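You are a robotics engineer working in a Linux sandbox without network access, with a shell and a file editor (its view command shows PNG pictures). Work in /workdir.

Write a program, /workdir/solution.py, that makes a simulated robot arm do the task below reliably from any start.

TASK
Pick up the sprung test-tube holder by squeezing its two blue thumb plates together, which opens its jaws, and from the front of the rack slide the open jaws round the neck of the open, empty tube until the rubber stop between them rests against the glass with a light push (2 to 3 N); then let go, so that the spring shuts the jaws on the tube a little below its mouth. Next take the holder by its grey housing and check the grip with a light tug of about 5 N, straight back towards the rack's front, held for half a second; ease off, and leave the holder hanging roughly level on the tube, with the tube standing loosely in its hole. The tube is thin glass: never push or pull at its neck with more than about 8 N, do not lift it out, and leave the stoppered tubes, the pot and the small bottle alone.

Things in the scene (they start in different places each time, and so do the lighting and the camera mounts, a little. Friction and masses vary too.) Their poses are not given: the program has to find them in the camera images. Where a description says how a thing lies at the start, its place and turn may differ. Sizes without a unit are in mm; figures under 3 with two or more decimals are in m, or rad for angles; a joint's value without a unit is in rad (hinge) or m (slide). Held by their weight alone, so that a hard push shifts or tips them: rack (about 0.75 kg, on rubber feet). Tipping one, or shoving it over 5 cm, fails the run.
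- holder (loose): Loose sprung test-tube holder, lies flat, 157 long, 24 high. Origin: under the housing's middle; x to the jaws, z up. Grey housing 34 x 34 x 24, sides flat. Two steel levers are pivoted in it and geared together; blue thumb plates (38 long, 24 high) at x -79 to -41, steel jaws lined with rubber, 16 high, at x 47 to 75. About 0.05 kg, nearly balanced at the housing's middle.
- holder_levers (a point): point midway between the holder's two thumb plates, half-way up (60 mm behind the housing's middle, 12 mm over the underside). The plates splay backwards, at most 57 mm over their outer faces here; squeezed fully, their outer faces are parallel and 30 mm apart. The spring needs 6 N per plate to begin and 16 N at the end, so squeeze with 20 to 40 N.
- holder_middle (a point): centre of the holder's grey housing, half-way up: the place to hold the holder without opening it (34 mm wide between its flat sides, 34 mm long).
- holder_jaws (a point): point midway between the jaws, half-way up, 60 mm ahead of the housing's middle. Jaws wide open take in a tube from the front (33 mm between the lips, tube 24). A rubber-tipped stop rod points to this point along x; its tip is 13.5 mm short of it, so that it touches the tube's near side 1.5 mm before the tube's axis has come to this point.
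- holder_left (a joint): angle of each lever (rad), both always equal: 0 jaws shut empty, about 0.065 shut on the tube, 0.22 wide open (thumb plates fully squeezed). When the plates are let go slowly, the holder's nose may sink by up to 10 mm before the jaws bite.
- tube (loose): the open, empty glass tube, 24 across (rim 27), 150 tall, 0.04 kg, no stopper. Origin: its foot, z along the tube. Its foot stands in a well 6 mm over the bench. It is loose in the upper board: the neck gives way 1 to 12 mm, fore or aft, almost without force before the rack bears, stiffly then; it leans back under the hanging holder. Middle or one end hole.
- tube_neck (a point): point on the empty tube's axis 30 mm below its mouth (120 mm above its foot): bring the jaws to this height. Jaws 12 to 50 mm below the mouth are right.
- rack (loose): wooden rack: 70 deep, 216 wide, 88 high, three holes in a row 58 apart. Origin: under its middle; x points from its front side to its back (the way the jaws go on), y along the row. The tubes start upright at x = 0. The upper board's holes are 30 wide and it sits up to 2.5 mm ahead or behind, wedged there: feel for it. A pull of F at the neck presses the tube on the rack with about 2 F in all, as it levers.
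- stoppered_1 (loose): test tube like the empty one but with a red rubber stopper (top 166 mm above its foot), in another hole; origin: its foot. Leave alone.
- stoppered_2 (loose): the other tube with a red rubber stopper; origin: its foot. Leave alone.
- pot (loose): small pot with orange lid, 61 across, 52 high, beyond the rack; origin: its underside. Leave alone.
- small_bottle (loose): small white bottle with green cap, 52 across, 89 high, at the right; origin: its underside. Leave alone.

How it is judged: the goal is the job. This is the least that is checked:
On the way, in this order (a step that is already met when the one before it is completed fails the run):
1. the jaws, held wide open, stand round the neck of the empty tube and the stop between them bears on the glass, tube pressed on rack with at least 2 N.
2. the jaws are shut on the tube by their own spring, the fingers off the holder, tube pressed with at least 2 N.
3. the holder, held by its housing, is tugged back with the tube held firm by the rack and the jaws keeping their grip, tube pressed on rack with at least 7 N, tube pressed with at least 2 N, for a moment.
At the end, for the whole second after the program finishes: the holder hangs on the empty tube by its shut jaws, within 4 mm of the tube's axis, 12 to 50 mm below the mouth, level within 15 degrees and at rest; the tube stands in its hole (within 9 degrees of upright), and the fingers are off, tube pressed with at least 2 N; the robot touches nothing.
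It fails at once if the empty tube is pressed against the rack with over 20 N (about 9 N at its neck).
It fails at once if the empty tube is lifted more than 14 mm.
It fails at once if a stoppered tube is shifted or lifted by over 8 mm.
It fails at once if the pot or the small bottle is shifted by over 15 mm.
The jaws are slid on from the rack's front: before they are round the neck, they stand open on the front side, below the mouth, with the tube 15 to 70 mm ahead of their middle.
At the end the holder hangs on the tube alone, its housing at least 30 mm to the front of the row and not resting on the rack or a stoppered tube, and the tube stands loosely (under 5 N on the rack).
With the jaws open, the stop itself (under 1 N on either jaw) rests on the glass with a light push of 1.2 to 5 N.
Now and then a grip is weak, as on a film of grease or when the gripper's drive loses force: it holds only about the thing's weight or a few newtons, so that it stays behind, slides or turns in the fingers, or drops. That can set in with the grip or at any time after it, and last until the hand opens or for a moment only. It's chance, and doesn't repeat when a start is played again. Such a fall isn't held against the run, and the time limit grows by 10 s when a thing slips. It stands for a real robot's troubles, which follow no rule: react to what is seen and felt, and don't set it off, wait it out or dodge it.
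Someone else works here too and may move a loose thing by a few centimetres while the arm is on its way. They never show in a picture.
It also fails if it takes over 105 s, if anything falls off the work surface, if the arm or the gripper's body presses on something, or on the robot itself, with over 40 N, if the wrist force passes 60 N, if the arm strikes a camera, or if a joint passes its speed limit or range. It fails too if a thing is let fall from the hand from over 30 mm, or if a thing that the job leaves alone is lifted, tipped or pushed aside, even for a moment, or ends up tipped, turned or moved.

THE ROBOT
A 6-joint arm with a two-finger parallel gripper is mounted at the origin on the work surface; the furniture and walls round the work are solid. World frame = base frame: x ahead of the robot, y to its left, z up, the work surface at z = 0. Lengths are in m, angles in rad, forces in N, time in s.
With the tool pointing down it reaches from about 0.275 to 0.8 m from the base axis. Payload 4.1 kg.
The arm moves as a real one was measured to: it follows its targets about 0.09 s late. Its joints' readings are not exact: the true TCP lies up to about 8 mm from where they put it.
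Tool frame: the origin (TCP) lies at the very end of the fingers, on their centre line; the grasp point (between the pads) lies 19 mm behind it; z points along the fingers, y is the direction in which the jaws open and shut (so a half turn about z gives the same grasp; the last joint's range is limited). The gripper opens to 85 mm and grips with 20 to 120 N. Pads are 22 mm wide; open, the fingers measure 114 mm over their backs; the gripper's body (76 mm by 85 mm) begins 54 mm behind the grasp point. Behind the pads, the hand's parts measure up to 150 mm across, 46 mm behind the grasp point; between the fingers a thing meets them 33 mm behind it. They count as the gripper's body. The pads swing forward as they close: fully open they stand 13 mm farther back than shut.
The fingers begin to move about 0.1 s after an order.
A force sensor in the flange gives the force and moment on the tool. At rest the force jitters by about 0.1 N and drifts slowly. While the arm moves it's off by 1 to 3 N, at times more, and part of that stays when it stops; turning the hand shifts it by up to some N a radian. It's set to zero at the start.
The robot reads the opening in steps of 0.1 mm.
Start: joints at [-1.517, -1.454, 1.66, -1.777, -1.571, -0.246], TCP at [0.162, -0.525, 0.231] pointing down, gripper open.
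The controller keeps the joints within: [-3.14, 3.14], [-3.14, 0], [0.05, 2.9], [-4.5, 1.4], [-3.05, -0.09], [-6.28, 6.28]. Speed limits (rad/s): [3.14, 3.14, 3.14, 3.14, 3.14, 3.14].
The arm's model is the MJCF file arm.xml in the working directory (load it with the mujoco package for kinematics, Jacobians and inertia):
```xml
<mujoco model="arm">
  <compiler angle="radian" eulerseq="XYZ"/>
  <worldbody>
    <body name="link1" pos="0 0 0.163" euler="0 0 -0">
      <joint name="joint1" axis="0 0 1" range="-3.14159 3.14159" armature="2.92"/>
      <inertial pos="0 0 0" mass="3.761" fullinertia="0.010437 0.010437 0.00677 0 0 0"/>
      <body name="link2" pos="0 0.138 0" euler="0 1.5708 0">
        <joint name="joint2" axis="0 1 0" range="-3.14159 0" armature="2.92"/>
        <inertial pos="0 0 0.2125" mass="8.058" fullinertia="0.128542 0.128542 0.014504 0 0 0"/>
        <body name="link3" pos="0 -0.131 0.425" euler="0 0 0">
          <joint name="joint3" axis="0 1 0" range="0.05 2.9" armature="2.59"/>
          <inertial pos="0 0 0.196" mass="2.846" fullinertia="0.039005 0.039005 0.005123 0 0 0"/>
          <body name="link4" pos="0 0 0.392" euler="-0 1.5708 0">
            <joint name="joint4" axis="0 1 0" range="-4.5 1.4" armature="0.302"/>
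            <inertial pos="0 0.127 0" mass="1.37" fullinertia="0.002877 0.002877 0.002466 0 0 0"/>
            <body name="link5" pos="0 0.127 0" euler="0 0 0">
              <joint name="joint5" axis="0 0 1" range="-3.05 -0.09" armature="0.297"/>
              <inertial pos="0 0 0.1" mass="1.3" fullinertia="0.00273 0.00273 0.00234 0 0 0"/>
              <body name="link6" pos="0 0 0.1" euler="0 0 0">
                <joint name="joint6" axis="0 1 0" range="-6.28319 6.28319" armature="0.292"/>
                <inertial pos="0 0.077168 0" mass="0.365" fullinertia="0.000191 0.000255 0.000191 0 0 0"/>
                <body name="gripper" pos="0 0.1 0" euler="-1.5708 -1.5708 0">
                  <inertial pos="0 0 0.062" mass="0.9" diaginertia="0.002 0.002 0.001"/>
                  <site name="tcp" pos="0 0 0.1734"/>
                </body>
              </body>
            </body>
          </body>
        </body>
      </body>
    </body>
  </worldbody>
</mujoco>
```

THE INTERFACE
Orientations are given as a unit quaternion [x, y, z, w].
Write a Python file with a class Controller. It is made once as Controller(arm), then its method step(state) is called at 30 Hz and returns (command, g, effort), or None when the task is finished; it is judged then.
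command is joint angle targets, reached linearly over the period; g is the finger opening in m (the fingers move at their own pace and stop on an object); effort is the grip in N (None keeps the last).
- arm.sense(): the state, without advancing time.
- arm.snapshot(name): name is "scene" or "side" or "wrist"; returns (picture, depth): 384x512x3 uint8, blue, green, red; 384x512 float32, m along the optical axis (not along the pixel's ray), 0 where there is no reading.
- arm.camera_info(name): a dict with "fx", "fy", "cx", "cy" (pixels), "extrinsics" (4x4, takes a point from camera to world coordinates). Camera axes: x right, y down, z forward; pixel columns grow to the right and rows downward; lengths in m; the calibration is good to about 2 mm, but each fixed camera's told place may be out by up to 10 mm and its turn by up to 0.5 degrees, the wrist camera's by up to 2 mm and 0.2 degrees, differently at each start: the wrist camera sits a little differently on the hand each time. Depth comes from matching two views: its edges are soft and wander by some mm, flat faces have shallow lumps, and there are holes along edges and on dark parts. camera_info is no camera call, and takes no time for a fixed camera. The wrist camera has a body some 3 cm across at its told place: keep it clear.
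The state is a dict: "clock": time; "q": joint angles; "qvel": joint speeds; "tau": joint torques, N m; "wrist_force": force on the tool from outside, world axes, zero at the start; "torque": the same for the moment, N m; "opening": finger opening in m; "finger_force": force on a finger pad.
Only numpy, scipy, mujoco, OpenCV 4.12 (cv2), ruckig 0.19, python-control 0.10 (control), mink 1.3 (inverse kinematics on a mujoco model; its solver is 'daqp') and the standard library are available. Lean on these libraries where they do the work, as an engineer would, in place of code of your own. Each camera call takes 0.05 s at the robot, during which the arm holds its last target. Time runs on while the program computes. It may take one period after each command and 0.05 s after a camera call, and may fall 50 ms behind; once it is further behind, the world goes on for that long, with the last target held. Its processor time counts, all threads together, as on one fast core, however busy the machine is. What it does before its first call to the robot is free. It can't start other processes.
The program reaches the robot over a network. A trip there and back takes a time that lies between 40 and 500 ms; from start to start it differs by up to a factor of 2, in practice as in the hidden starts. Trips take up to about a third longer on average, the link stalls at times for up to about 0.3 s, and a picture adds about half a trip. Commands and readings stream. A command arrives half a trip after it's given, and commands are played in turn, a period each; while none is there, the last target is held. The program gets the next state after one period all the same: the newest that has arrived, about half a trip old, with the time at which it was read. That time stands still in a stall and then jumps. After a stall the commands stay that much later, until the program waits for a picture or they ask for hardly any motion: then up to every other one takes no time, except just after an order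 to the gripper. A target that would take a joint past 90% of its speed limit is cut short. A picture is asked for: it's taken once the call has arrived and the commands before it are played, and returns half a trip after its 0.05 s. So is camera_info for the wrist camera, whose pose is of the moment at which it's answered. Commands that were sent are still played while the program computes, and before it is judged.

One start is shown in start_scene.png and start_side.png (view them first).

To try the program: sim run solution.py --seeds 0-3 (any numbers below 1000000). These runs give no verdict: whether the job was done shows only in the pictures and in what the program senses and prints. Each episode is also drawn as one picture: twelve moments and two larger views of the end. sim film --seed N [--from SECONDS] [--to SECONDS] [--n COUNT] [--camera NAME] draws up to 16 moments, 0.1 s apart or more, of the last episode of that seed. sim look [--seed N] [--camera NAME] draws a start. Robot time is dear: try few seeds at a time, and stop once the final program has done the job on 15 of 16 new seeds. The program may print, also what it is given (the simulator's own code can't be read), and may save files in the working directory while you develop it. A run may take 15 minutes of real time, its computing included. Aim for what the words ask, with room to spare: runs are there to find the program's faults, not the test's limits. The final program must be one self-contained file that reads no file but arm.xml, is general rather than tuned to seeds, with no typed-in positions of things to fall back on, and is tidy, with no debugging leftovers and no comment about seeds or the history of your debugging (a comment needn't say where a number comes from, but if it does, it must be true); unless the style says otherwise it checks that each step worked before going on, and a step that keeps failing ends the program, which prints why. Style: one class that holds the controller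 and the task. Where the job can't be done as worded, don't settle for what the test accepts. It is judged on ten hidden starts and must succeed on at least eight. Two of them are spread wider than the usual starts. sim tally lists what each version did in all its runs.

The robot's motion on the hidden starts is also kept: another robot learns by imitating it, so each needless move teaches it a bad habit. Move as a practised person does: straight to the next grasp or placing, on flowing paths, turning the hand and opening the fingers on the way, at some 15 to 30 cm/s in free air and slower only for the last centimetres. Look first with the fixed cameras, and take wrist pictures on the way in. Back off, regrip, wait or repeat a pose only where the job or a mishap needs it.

View /workdir/start_scene.png

View /workdir/start_side.png

```bash
cd /workdir; ls -la; sim --help; sim run --help; sim film --help; sim look --help; nproc; python -V
```

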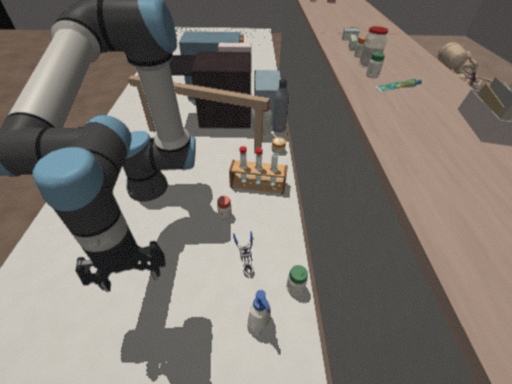

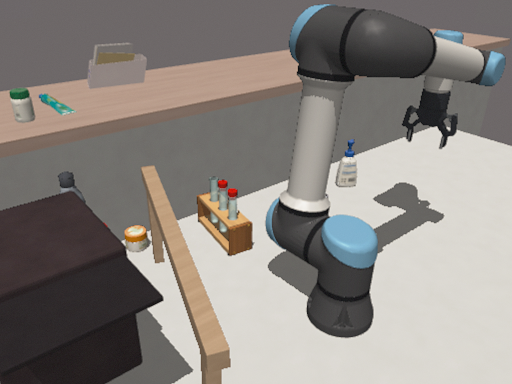

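```text
total 564
drwxr-xr-x  3 agent agent   4096 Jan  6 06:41 .
drwxr-xr-x 23 root  root    4096 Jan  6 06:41 ..
-rw-r--r--  1 agent agent   1908 Jan  1  1970 arm.xml
drwxr-xr-x  2 agent agent   4096 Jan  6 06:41 pics
-rw-r--r--  1 agent agent 310809 Jan  1  1970 start_scene.png
-rw-r--r--  1 agent agent 246428 Jan  1  1970 start_side.png
usage: sim [-h] {run,look,film,tally} ...

positional arguments:
  {run,look,film,tally}

options:
  -h, --help            show this help message and exit
usage: sim run [-h] [--seeds SEEDS] [--film] program

positional arguments:
  program

options:
  -h, --help     show this help message and exit
  --seeds SEEDS
  --film
usage: sim film [-h] [--seed SEED] [--from START] [--to STOP] [--n N]
                [--camera CAMERA]

options:
  -h, --help       show this help message and exit
  --seed SEED
  --from START
  --to STOP
  --n N
  --camera CAMERA
usage: sim look [-h] [--seed SEED] [--camera CAMERA]

options:
  -h, --help       show this help message and exit
  --seed SEED
  --camera CAMERA
4
Python 3.13.15
```

```bash
cd /workdir; ls pics; for s in 0 1 2; do sim look --seed $s; done; sim look --seed 0 --camera wrist; ls pics; sim tally
```

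```text
picture: /workdir/pics/look_1.png
picture: /workdir/pics/look_2.png
picture: /workdir/pics/look_3.png
picture: /workdir/pics/look_4.png
look_1.png
look_2.png
look_3.png
look_4.png
no runs yet
```

View /workdir/pics/look_1.png

View /workdir/pics/look_2.png

View /workdir/pics/look_3.png

View /workdir/pics/look_4.png

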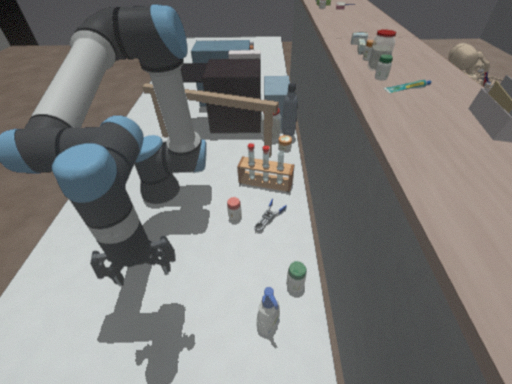

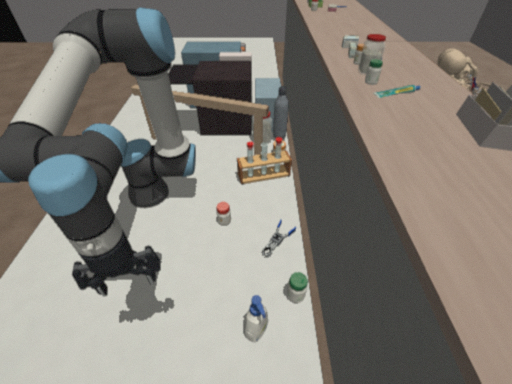

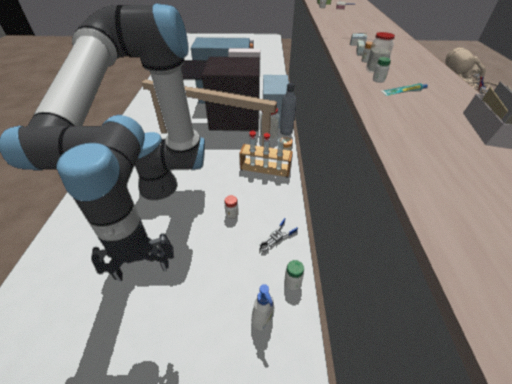

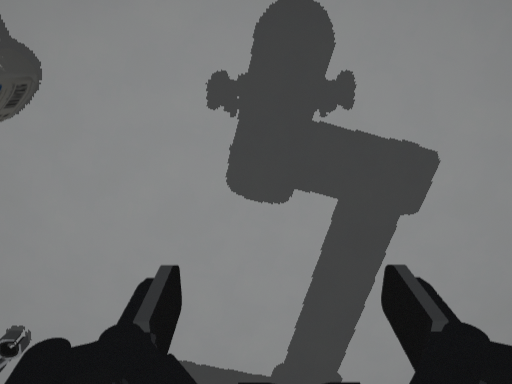

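```bash
cd /workdir; mkdir -p dev data; cat > dev/grab.py <<'E'
import numpy as np, pickle, time, os
class Controller:
    def __init__(s, arm):
        d={}
        d['state']=arm.sense()
        for n in ('scene','side','wrist'):
            d[n]=arm.snapshot(n)+(arm.camera_info(n),)
            print(n, arm.sense()['clock'])
        print(d['state'])
        i=0
        while os.path.exists(f'data/g{i}.pkl'): i+=1
        pickle.dump(d,open(f'data/g{i}.pkl','wb'))
        print(i,[d[n][2] for n in ('scene','side','wrist')] if i==0 else '')
    def step(s,st): return None
E
sim run dev/grab.py --seeds 0-7; ls data
```

```text
seed 0: ran (2.46 s)
  peaks (forces smoothed over 0.04 s; joint_speed as a share of its limit): {'wrist_N': 0.01, 'joint_speed': 0.0}
  printed:
    scene 0.225
    side 0.575
    wrist 1.0833
    {'clock': 0.0, 'q': array([-1.517124, -1.453512,  1.660032, -1.777296, -1.5708  , -0.246144]), 'qvel': array([ 1.70938310e-03, -1.14367450e-03, -3.90380256e-03, -1.45186911e-03,
           -3.72945096e-03,  7.56175669e-05]), 'tau': array([ 1.97801840e-02, -2.80073302e+01, -2.26081854e+01, -2.51949803e+00,
           -9.12597097e-03,  9.57472981e-03]), 'wrist_force': array([0., 0., 0.]), 'torque': array([-2.81595357e-05, -3.96213664e-04,  2.39673766e-04]), 'finger_force': 0.0, 'opening': 0.08541}
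    0 [{'fx': 286.686679502096, 'fy': 286.686679502096, 'cx': 255.43206632091812, 'cy': 190.29498915213358, 'extrinsics': array([[ 0.99963954, -0.01044267, -0.02473326,  0.41059057],
           [ 0.01106379, -0.67915579,  0.73391076, -0.84375   ],
           [-0.02446172, -0.73391986, -0.67879545,  0.78952284],
           [ 0.        ,  0.        ,  0.        ,  1.        ]])}, {'fx': 443.27646158220284, 'fy': 443.27646158220284, 'cx': 251.16631461709744, 'cy': 194.90814309672274, 'extrinsics': array([[-0.66516364, -0.34534639,  0.66203716, -0.48828411],
           [-0.74655684,  0.32479453, -0.580656  ,  0.66960647],
           [-0.0144986 , -0.88047964, -0.47386222,  0.7224138 ],
           [ 0.        ,  0.        ,  0.        ,  1.        ]])}, {'fx': 353.62714344524966, 'fy': 353.62714344524966, 'cx': 256.57634355125884, 'cy': 191.9121931735215, 'extrinsics': array([[-9.55453311e-01, -2.79122204e-01, -9.59154046e-02,
             1.96206621e-01],
           [-2.95142240e-01,  9.03775801e-01,  3.09968320e-01,
            -6.02740549e-01],
           [ 1.66981116e-04,  3.24468945e-01, -9.45896335e-01,
             3.74416413e-01],
           [ 0.00000000e+00,  0.00000000e+00,  0.00000000e+00,
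             1.00000000e+00]])}]
seed 1: ran (3.08 s)
  peaks (forces smoothed over 0.04 s; joint_speed as a share of its limit): {'wrist_N': 0.01, 'joint_speed': 0.0}
  printed:
    scene 0.325
    side 0.8333
    wrist 1.625
    {'clock': 0.0, 'q': array([-1.5171  , -1.453488,  1.660008, -1.77732 , -1.570788, -0.246084]), 'qvel': array([-8.57132883e-04,  6.65540276e-04, -3.35640895e-03, -6.16853198e-05,
            3.41236190e-03,  3.31397134e-03]), 'tau': array([ 2.49983958e-02, -2.80388847e+01, -2.25962756e+01, -2.51592445e+00,
            1.74648748e-02,  2.23579215e-02]), 'wrist_force': array([0., 0., 0.]), 'torque': array([0.00459234, 0.00306138, 0.00173044]), 'finger_force': 0.0, 'opening': 0.08541}
    1 
seed 2: ran (2.88 s)
  peaks (forces smoothed over 0.04 s; joint_speed as a share of its limit): {'wrist_N': 0.01, 'joint_speed': 0.0}
  printed:
    scene 0.3
    side 0.7333
    wrist 1.4417
    {'clock': 0.0, 'q': array([-1.517064, -1.453488,  1.66002 , -1.777296, -1.570824, -0.246072]), 'qvel': array([-0.00131996, -0.00165167,  0.00217302,  0.00143186,  0.00161402,
           -0.00265339]), 'tau': array([ 1.98666291e-02, -2.80600960e+01, -2.26091258e+01, -2.51997774e+00,
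           -6.94250581e-03, -1.73842084e-02]), 'wrist_force': array([0., 0., 0.]), 'torque': array([-7.04976549e-05,  6.67166912e-04,  5.03106200e-04]), 'finger_force': 0.0, 'opening': 0.08541}
    2 
seed 3: ran (2.56 s)
  peaks (forces smoothed over 0.04 s; joint_speed as a share of its limit): {'wrist_N': 0.01, 'joint_speed': 0.0}
  printed:
    scene 0.2667
    side 0.6083
    wrist 1.1667
    {'clock': 0.0, 'q': array([-1.517088, -1.453488,  1.659996, -1.777296, -1.570764, -0.246096]), 'qvel': array([-0.00193117,  0.00186566,  0.00021905,  0.00217065, -0.00136801,
           -0.00178182]), 'tau': array([-2.73544823e-04, -2.80957330e+01, -2.26145469e+01, -2.49298110e+00,
            4.41270349e-03, -3.50141794e-03]), 'wrist_force': array([0., 0., 0.]), 'torque': array([-0.0036153 ,  0.00056625,  0.00275603]), 'finger_force': 0.0, 'opening': 0.08541}
    3 
seed 4: ran (2.65 s)
  peaks (forces smoothed over 0.04 s; joint_speed as a share of its limit): {'wrist_N': 0.01, 'joint_speed': 0.0}
  printed:
    scene 0.2667
    side 0.6083
    wrist 1.25
    {'clock': 0.0, 'q': array([-1.517088, -1.453488,  1.660008, -1.777284, -1.570788, -0.246108]), 'qvel': array([-0.00055216,  0.00089015, -0.00124277, -0.00156387, -0.00234782,
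            0.00095846]), 'tau': array([ 1.56700788e-02, -2.80787665e+01, -2.26146547e+01, -2.51043515e+00,
           -2.84626093e-02, -1.32185779e-02]), 'wrist_force': array([0., 0., 0.]), 'torque': array([ 0.00064133, -0.00119949,  0.00561303]), 'finger_force': 0.0, 'opening': 0.08541}
    4 
seed 5: ran (3.05 s)
  peaks (forces smoothed over 0.04 s; joint_speed as a share of its limit): {'wrist_N': 0.01, 'joint_speed': 0.0}
  printed:
    scene 0.4583
    side 0.9
    wrist 1.6167
    {'clock': 0.0, 'q': array([-1.517088, -1.453512,  1.660008, -1.777332, -1.570788, -0.246132]), 'qvel': array([ 8.61964481e-04,  3.92821657e-03, -1.99652163e-03, -3.21976706e-03,
            5.09027927e-04,  1.72634665e-05]), 'tau': array([ 1.80502850e-02, -2.81228695e+01, -2.26387568e+01, -2.49934418e+00,
           -3.49210733e-02,  1.11523585e-02]), 'wrist_force': array([0., 0., 0.]), 'torque': array([-0.00540193, -0.00189992, -0.00046086]), 'finger_force': 0.0, 'opening': 0.08541}
    5 
seed 6: ran (2.97 s)
  peaks (forces smoothed over 0.04 s; joint_speed as a share of its limit): {'wrist_N': 0.01, 'joint_speed': 0.0}
  printed:
    scene 0.2667
    side 0.725
    wrist 1.5417
    {'clock': 0.0, 'q': array([-1.517124, -1.453512,  1.660008, -1.777308, -1.570824, -0.246072]), 'qvel': array([-2.15289613e-03,  3.21114797e-03,  8.63030041e-05, -1.85691262e-03,
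           -1.82383273e-03,  1.23534095e-03]), 'tau': array([ 8.18744155e-03, -2.80813063e+01, -2.26107179e+01, -2.48788482e+00,
            1.60869516e-02,  1.07095382e-02]), 'wrist_force': array([0., 0., 0.]), 'torque': array([ 0.00066815, -0.00361506,  0.00249272]), 'finger_force': 0.0, 'opening': 0.08541}
    6 
seed 7: ran (2.55 s)
  peaks (forces smoothed over 0.04 s; joint_speed as a share of its limit): {'wrist_N': 0.01, 'joint_speed': 0.0}
  printed:
    scene 0.3083
    side 0.6167
    wrist 1.15
    {'clock': 0.0, 'q': array([-1.517112, -1.453488,  1.659996, -1.777344, -1.570788, -0.24612 ]), 'qvel': array([-1.62650586e-03,  1.51492625e-04,  8.98173871e-06,  4.27020739e-04,
            2.44262657e-03, -2.06971111e-03]), 'tau': array([ 1.50452489e-02, -2.80541759e+01, -2.26302220e+01, -2.46493624e+00,
           -2.53807585e-02, -3.35151514e-02]), 'wrist_force': array([0., 0., 0.]), 'torque': array([ 0.00426007, -0.00148488, -0.00393334]), 'finger_force': 0.0, 'opening': 0.08541}
    7 
8 run
g0.pkl
g1.pkl
g2.pkl
g3.pkl
g4.pkl
g5.pkl
g6.pkl
g7.pkl
```

```bash
cd /workdir; cat > dev/top.py <<'E'
import numpy as np, pickle, cv2, sys
def cloud(img,dep,inf):
    v,u=np.mgrid[:384,:512]
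    P=np.stack([(u-inf['cx'])/inf['fx']*dep,(v-inf['cy'])/inf['fy']*dep,dep],-1)
    T=inf['extrinsics']; return P@T[:3,:3].T+T[:3,3]
def top(d,names,x0=-0.1,x1=.8,y0=-.7,y1=.5,res=.002):
    W=int((x1-x0)/res);H=int((y1-y0)/res)
    o=np.zeros((H,W,3),np.uint8);h=np.zeros((H,W),np.float32)
    for n in names:
        img,dep,inf=d[n];P=cloud(img,dep,inf);m=(dep>0)&(P[...,2]<.6)
        p=P[m];c=img[m];k=np.argsort(p[:,2])
        for pp,cc in zip(p[k],c[k]):
            a=(int((pp[0]-x0)/res),int((y1-pp[1])/res))
            cv2.circle(o,a,1,cc.tolist(),-1);cv2.circle(h,a,1,float(pp[2]),-1)
    hh=cv2.applyColorMap(np.clip(h/.3*255,0,255).astype(np.uint8),cv2.COLORMAP_TURBO)
    for x in np.arange(x0,x1,.1):
        cv2.line(hh,(int((x-x0)/res),0),(int((x-x0)/res),H),(255,255,255));cv2.putText(hh,'%.1f'%x,(int((x-x0)/res),12),0,.4,(255,255,255))
    for y in np.arange(y0,y1,.1):
        cv2.line(hh,(0,int((y1-y)/res)),(W,int((y1-y)/res)),(255,255,255));cv2.putText(hh,'%.1f'%y,(0,int((y1-y)/res)),0,.4,(255,255,255))
    return np.hstack([o,hh])
if __name__=='__main__':
    d=pickle.load(open('data/g0.pkl','rb'))
    cv2.imwrite('pics/top.png',top(d,['scene','side']))
    rows=[];rows2=[]
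    for i in range(8):
        d=pickle.load(open(f'data/g{i}.pkl','rb'))
        rows.append(cv2.resize(d['scene'][0][110:340,190:330],None,fx=3,fy=3,interpolation=cv2.INTER_CUBIC))
        rows2.append(cv2.resize(d['side'][0][130:290,140:380],None,fx=2,fy=2,interpolation=cv2.INTER_CUBIC))
    cv2.imwrite('pics/a.png',np.vstack([np.hstack(rows[:4]),np.hstack(rows[4:])]))
    cv2.imwrite('pics/b.png',np.vstack([np.hstack(rows2[:4]),np.hstack(rows2[4:])]))
E
python dev/top.py
```

View /workdir/pics/top.png

View /workdir/pics/a.png

View /workdir/pics/b.png

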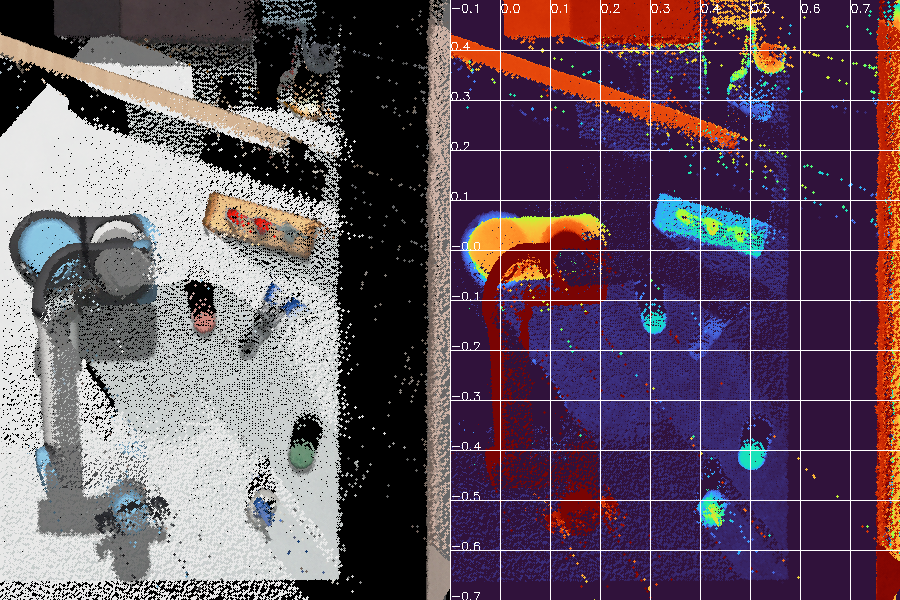

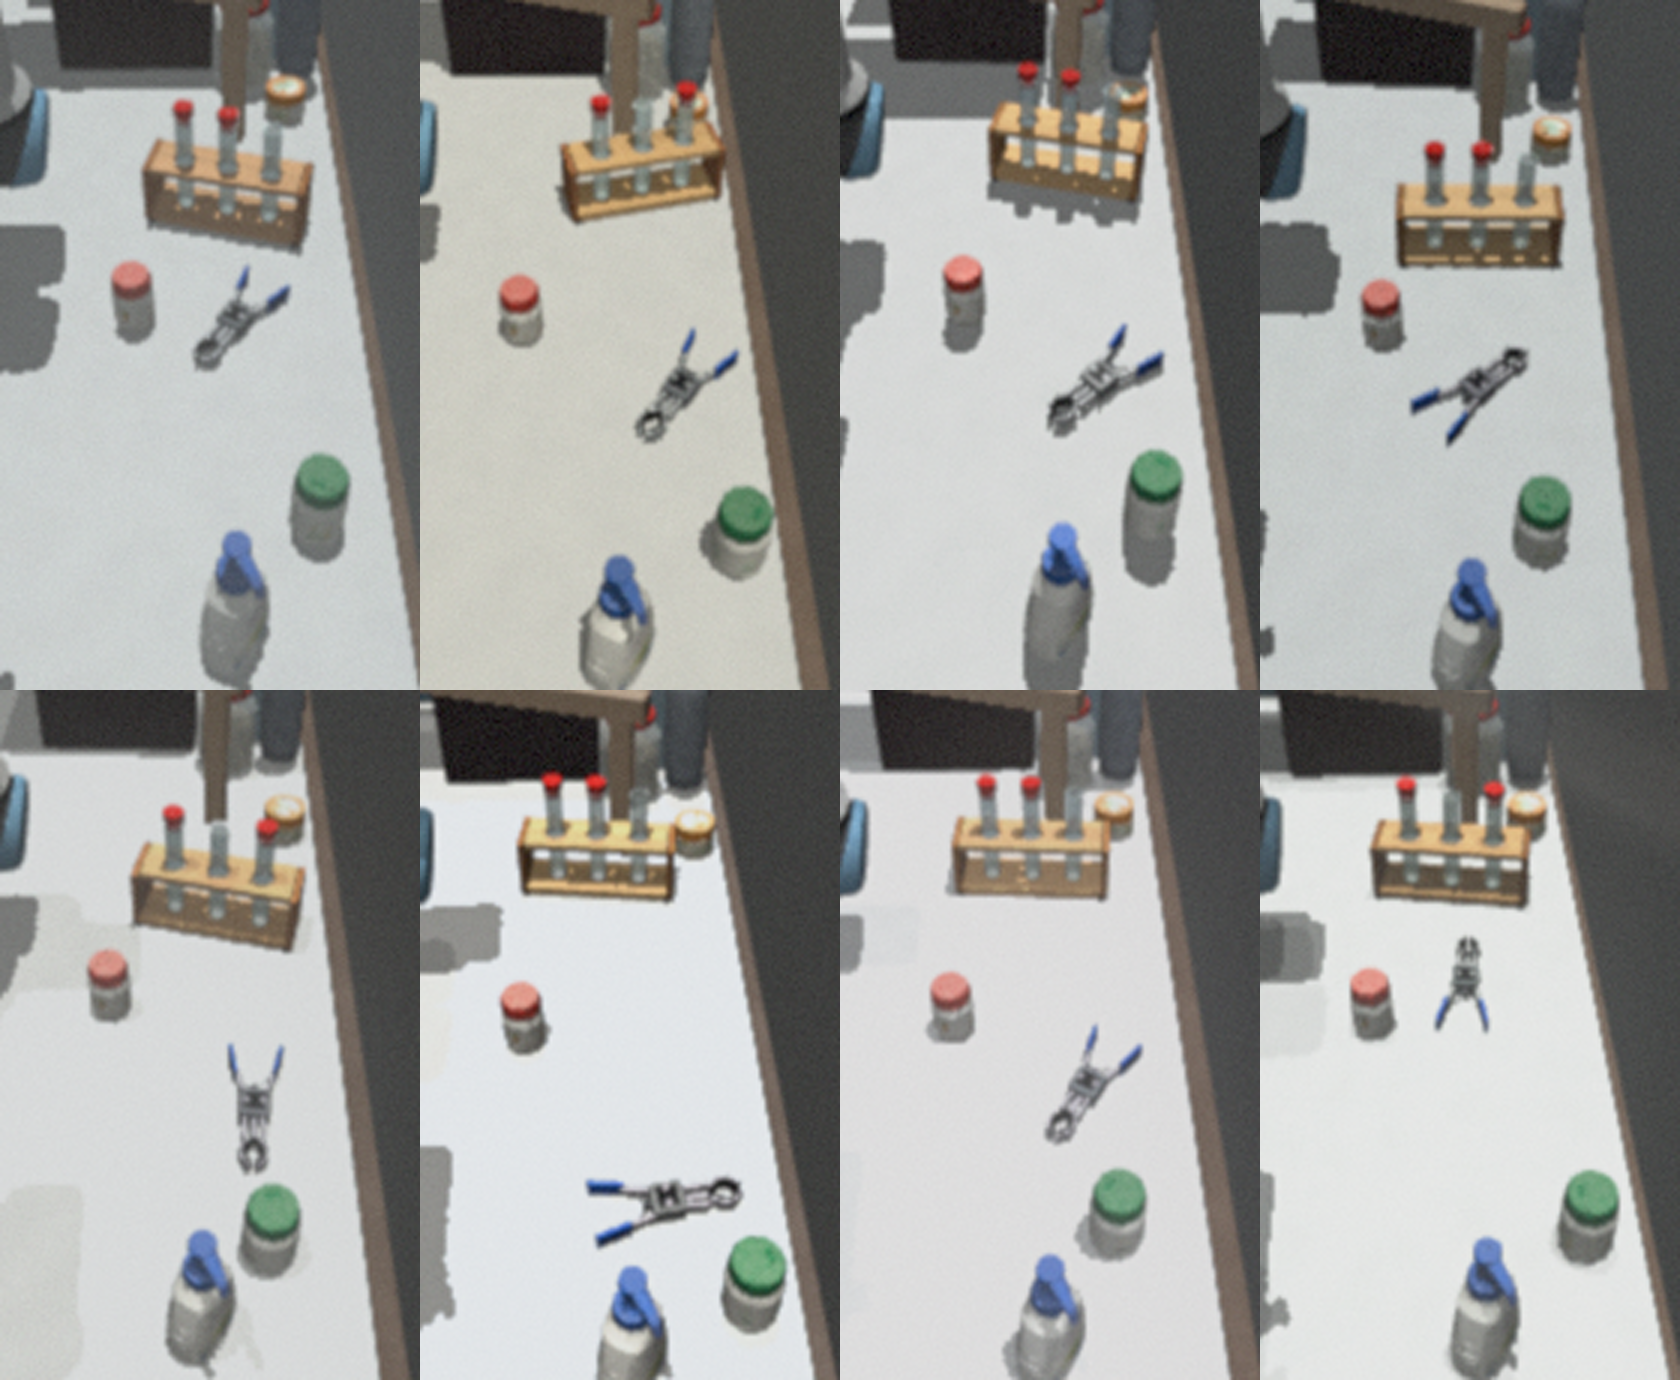

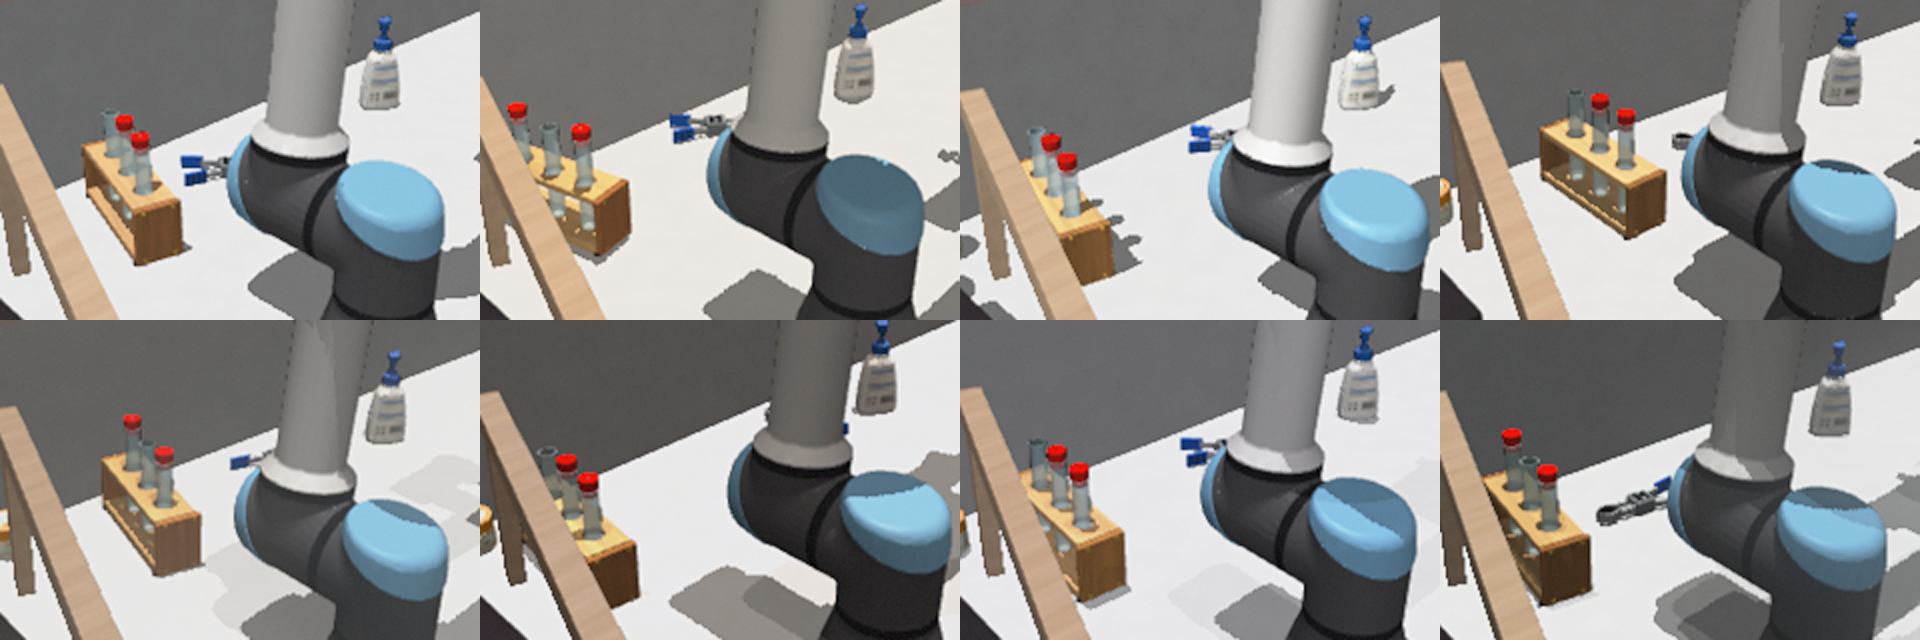

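```bash
cd /workdir; cat > dev/an1.py <<'E'
import numpy as np, pickle, cv2, mujoco
from top import cloud
from scipy.spatial.transform import Rotation as Rot
np.set_printoptions(precision=4,suppress=True,linewidth=160)
m=mujoco.MjModel.from_xml_path('arm.xml');D=mujoco.MjData(m)
for i in range(8):
    d=pickle.load(open(f'data/g{i}.pkl','rb'))
    D.qpos[:]=d['state']['q'];mujoco.mj_kinematics(m,D)
    T=np.eye(4);T[:3,:3]=D.site_xmat[0].reshape(3,3);T[:3,3]=D.site_xpos[0]
    X=np.linalg.inv(T)@d['wrist'][2]['extrinsics']
    if i==0: print(T,X)
    P=cloud(*d['wrist']);z=P[50:250,100:400,2][d['wrist'][1][50:250,100:400]>0]
    print(i,X[:3,3],Rot.from_matrix(X[:3,:3]).as_euler('xyz',degrees=True),np.median(z),z.std(),d['wrist'][2]['fx'])
    img,dep,inf=d['scene'];P=cloud(img,dep,inf);hsv=cv2.cvtColor(img,cv2.COLOR_BGR2HSV)
    t=(dep>0)&(abs(P[...,2])<.03)&(P[...,0]>.2)&(P[...,0]<.55)&(P[...,1]>-.6)&(P[...,1]<.2)
    print('  table',np.median(P[t][:,2]),np.percentile(P[t][:,2],[16,84]))
    h,s,v=[hsv[...,k].astype(int) for k in range(3)]
    for nm,mk in (('red',((h<6)|(h>172))&(s>150)&(v>70)),('blue',(h>100)&(h<125)&(s>110)&(v>40))):
        n,l,st,c=cv2.connectedComponentsWithStats(mk.astype(np.uint8))
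        for k in range(1,n):
            q=(l==k)&(dep>0)
            if st[k,4]>5 and q.sum()>0:
                p=np.median(P[q],0)
                if .2<p[0]<.65 and -.6<p[1]<.4 and p[2]<.25: print('  ',nm,st[k,4],q.sum(),p,np.median(hsv[l==k],0))
E
python dev/an1.py
```

```text
[[ 0.2953 -0.9554 -0.      0.1624]
 [-0.9554 -0.2953  0.     -0.5254]
 [-0.      0.     -1.      0.2313]
 [ 0.      0.      0.      1.    ]] [[-0.0002 -0.9459 -0.3244  0.0838]
 [ 1.     -0.0003  0.0001 -0.0094]
 [-0.0002 -0.3244  0.9459 -0.1431]
 [ 0.      0.      0.      1.    ]]
0 [ 0.0838 -0.0094 -0.1431] [-18.9318   0.0095  90.0124] 0.006693990467582123 0.0011987825925068162 353.62714344524966
  table 0.0090412635650986 [0.007  0.0116]
   red 10 10 [0.3656 0.0586 0.1837] [  1.  168.  179.5]
   red 15 12 [0.4233 0.0431 0.1814] [  1. 161. 179.]
   blue 13 12 [ 0.4139 -0.5155  0.1355] [111. 114. 166.]
   blue 25 25 [ 0.4294 -0.5354  0.1739] [110. 116. 175.]
1 [ 0.0838 -0.0094 -0.1431] [-18.9333   0.0099  90.0103] 0.00680842025427103 0.0011680940400712527 353.62714344524966
  table 0.0004288735760228368 [-0.0015  0.0028]
   red 28 19 [0.5182 0.118  0.1717] [  1.  194.5 171. ]
   red 20 17 [0.4062 0.0913 0.1704] [  1.  194.5 184. ]
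   red 24 24 [ 0.3178 -0.1631  0.0729] [  3.  172.5 125.5]
   blue 7 7 [ 0.5104 -0.1693  0.0182] [111. 131. 146.]
   blue 15 15 [ 0.5494 -0.2049  0.0188] [110. 140. 122.]
   blue 169 169 [ 0.4296 -0.5275  0.1605] [109. 128. 146.]
2 [ 0.0838 -0.0094 -0.1431] [-18.9308   0.0084  90.0117] 0.005517379902019226 0.0012333732416082508 353.62714344524966
  table -0.003660569533199598 [-0.0059 -0.0003]
   red 29 18 [0.3742 0.1462 0.167 ] [  1. 183. 153.]
   red 26 16 [0.4299 0.1342 0.1678] [  1.  181.5 164.5]
   red 16 16 [ 0.3078 -0.1515  0.0713] [  2. 161.  99.]
   blue 9 9 [ 0.4896 -0.1804  0.0131] [112. 142. 116.]
   blue 18 18 [ 0.5255 -0.218   0.0149] [111.  140.  102.5]
   blue 181 180 [ 0.4217 -0.5177  0.1516] [110. 133. 154.]
3 [ 0.0838 -0.0094 -0.1431] [-18.933    0.0114  90.0117] 0.007625763714287165 0.0011586090280874344 353.62714344524966
  table -0.005117886710005126 [-0.0072 -0.0028]
   red 27 24 [0.4201 0.0207 0.1642] [  1. 183. 167.]
   red 22 22 [0.3631 0.0147 0.1627] [  1.  193.5 163.5]
   red 17 17 [ 0.3125 -0.1597  0.0653] [  3. 158.  87.]
   blue 23 23 [ 0.3699 -0.2435  0.0123] [110. 149.  82.]
   blue 15 15 [ 0.4055 -0.2771  0.0128] [110. 139.  99.]
   blue 186 178 [ 0.426  -0.5246  0.1551] [110. 134. 152.]
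4 [ 0.0838 -0.0094 -0.1431] [-18.9313   0.0104  90.0123] 0.004513390438644349 0.0011548818405274957 353.62714344524966
  table 0.004616704230148816 [0.0027 0.0068]
   red 16 16 [0.3728 0.0247 0.1742] [  1. 169. 205.]
   red 24 20 [0.4883 0.0003 0.1744] [  1. 177. 196.]
   blue 91 90 [ 0.4234 -0.5254  0.1705] [111. 117. 188.]
   blue 12 12 [ 0.4132 -0.5299  0.1336] [110.  116.5 146. ]
5 [ 0.0838 -0.0094 -0.1431] [-18.9353   0.0094  90.0137] 0.00497928263746672 0.001220025653506376 353.62714344524966
  table 0.0002456715117367114 [-0.0017  0.0024]
   red 8 4 [0.4825 0.3655 0.1519] [  2.  166.5 139.5]
   red 34 21 [0.3385 0.1508 0.1672] [  1.  194.  172.5]
   red 29 18 [0.3976 0.1499 0.1682] [  1. 195. 191.]
   red 21 21 [ 0.3118 -0.1635  0.0718] [  2. 169. 108.]
   blue 31 31 [ 0.4036 -0.3513  0.0161] [110. 177. 130.]
   blue 31 31 [ 0.4121 -0.4014  0.0203] [110. 163. 136.]
   blue 207 202 [ 0.4283 -0.5278  0.1567] [110. 131. 189.]
6 [ 0.0838 -0.0095 -0.1431] [-18.9335   0.0077  90.0082] 0.008406092972587043 0.0011609280279823724 353.62714344524966
  table 0.002995972853590545 [0.0012 0.0051]
   red 15 10 [0.3466 0.1342 0.1752] [  1. 176. 197.]
   red 16 16 [0.402  0.1363 0.1752] [  1.  176.5 205.5]
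   blue 9 9 [ 0.5191 -0.1968  0.0221] [113. 116. 158.]
   blue 102 100 [ 0.4334 -0.5228  0.1691] [111. 118. 195.]
7 [ 0.0838 -0.0094 -0.1431] [-18.9353   0.0094  90.0116] 0.006571909360395811 0.0011196623631882052 353.62714344524966
  table -0.0005151878174908808 [-0.0024  0.0017]
   red 16 16 [0.3505 0.1253 0.1712] [  1.  172.  218.5]
   red 21 18 [0.4667 0.112  0.1715] [  1. 176. 211.]
   blue 86 85 [ 0.4255 -0.5226  0.165 ] [111. 118. 193.]
   blue 12 12 [ 0.4103 -0.5163  0.1287] [111. 114. 160.]
```

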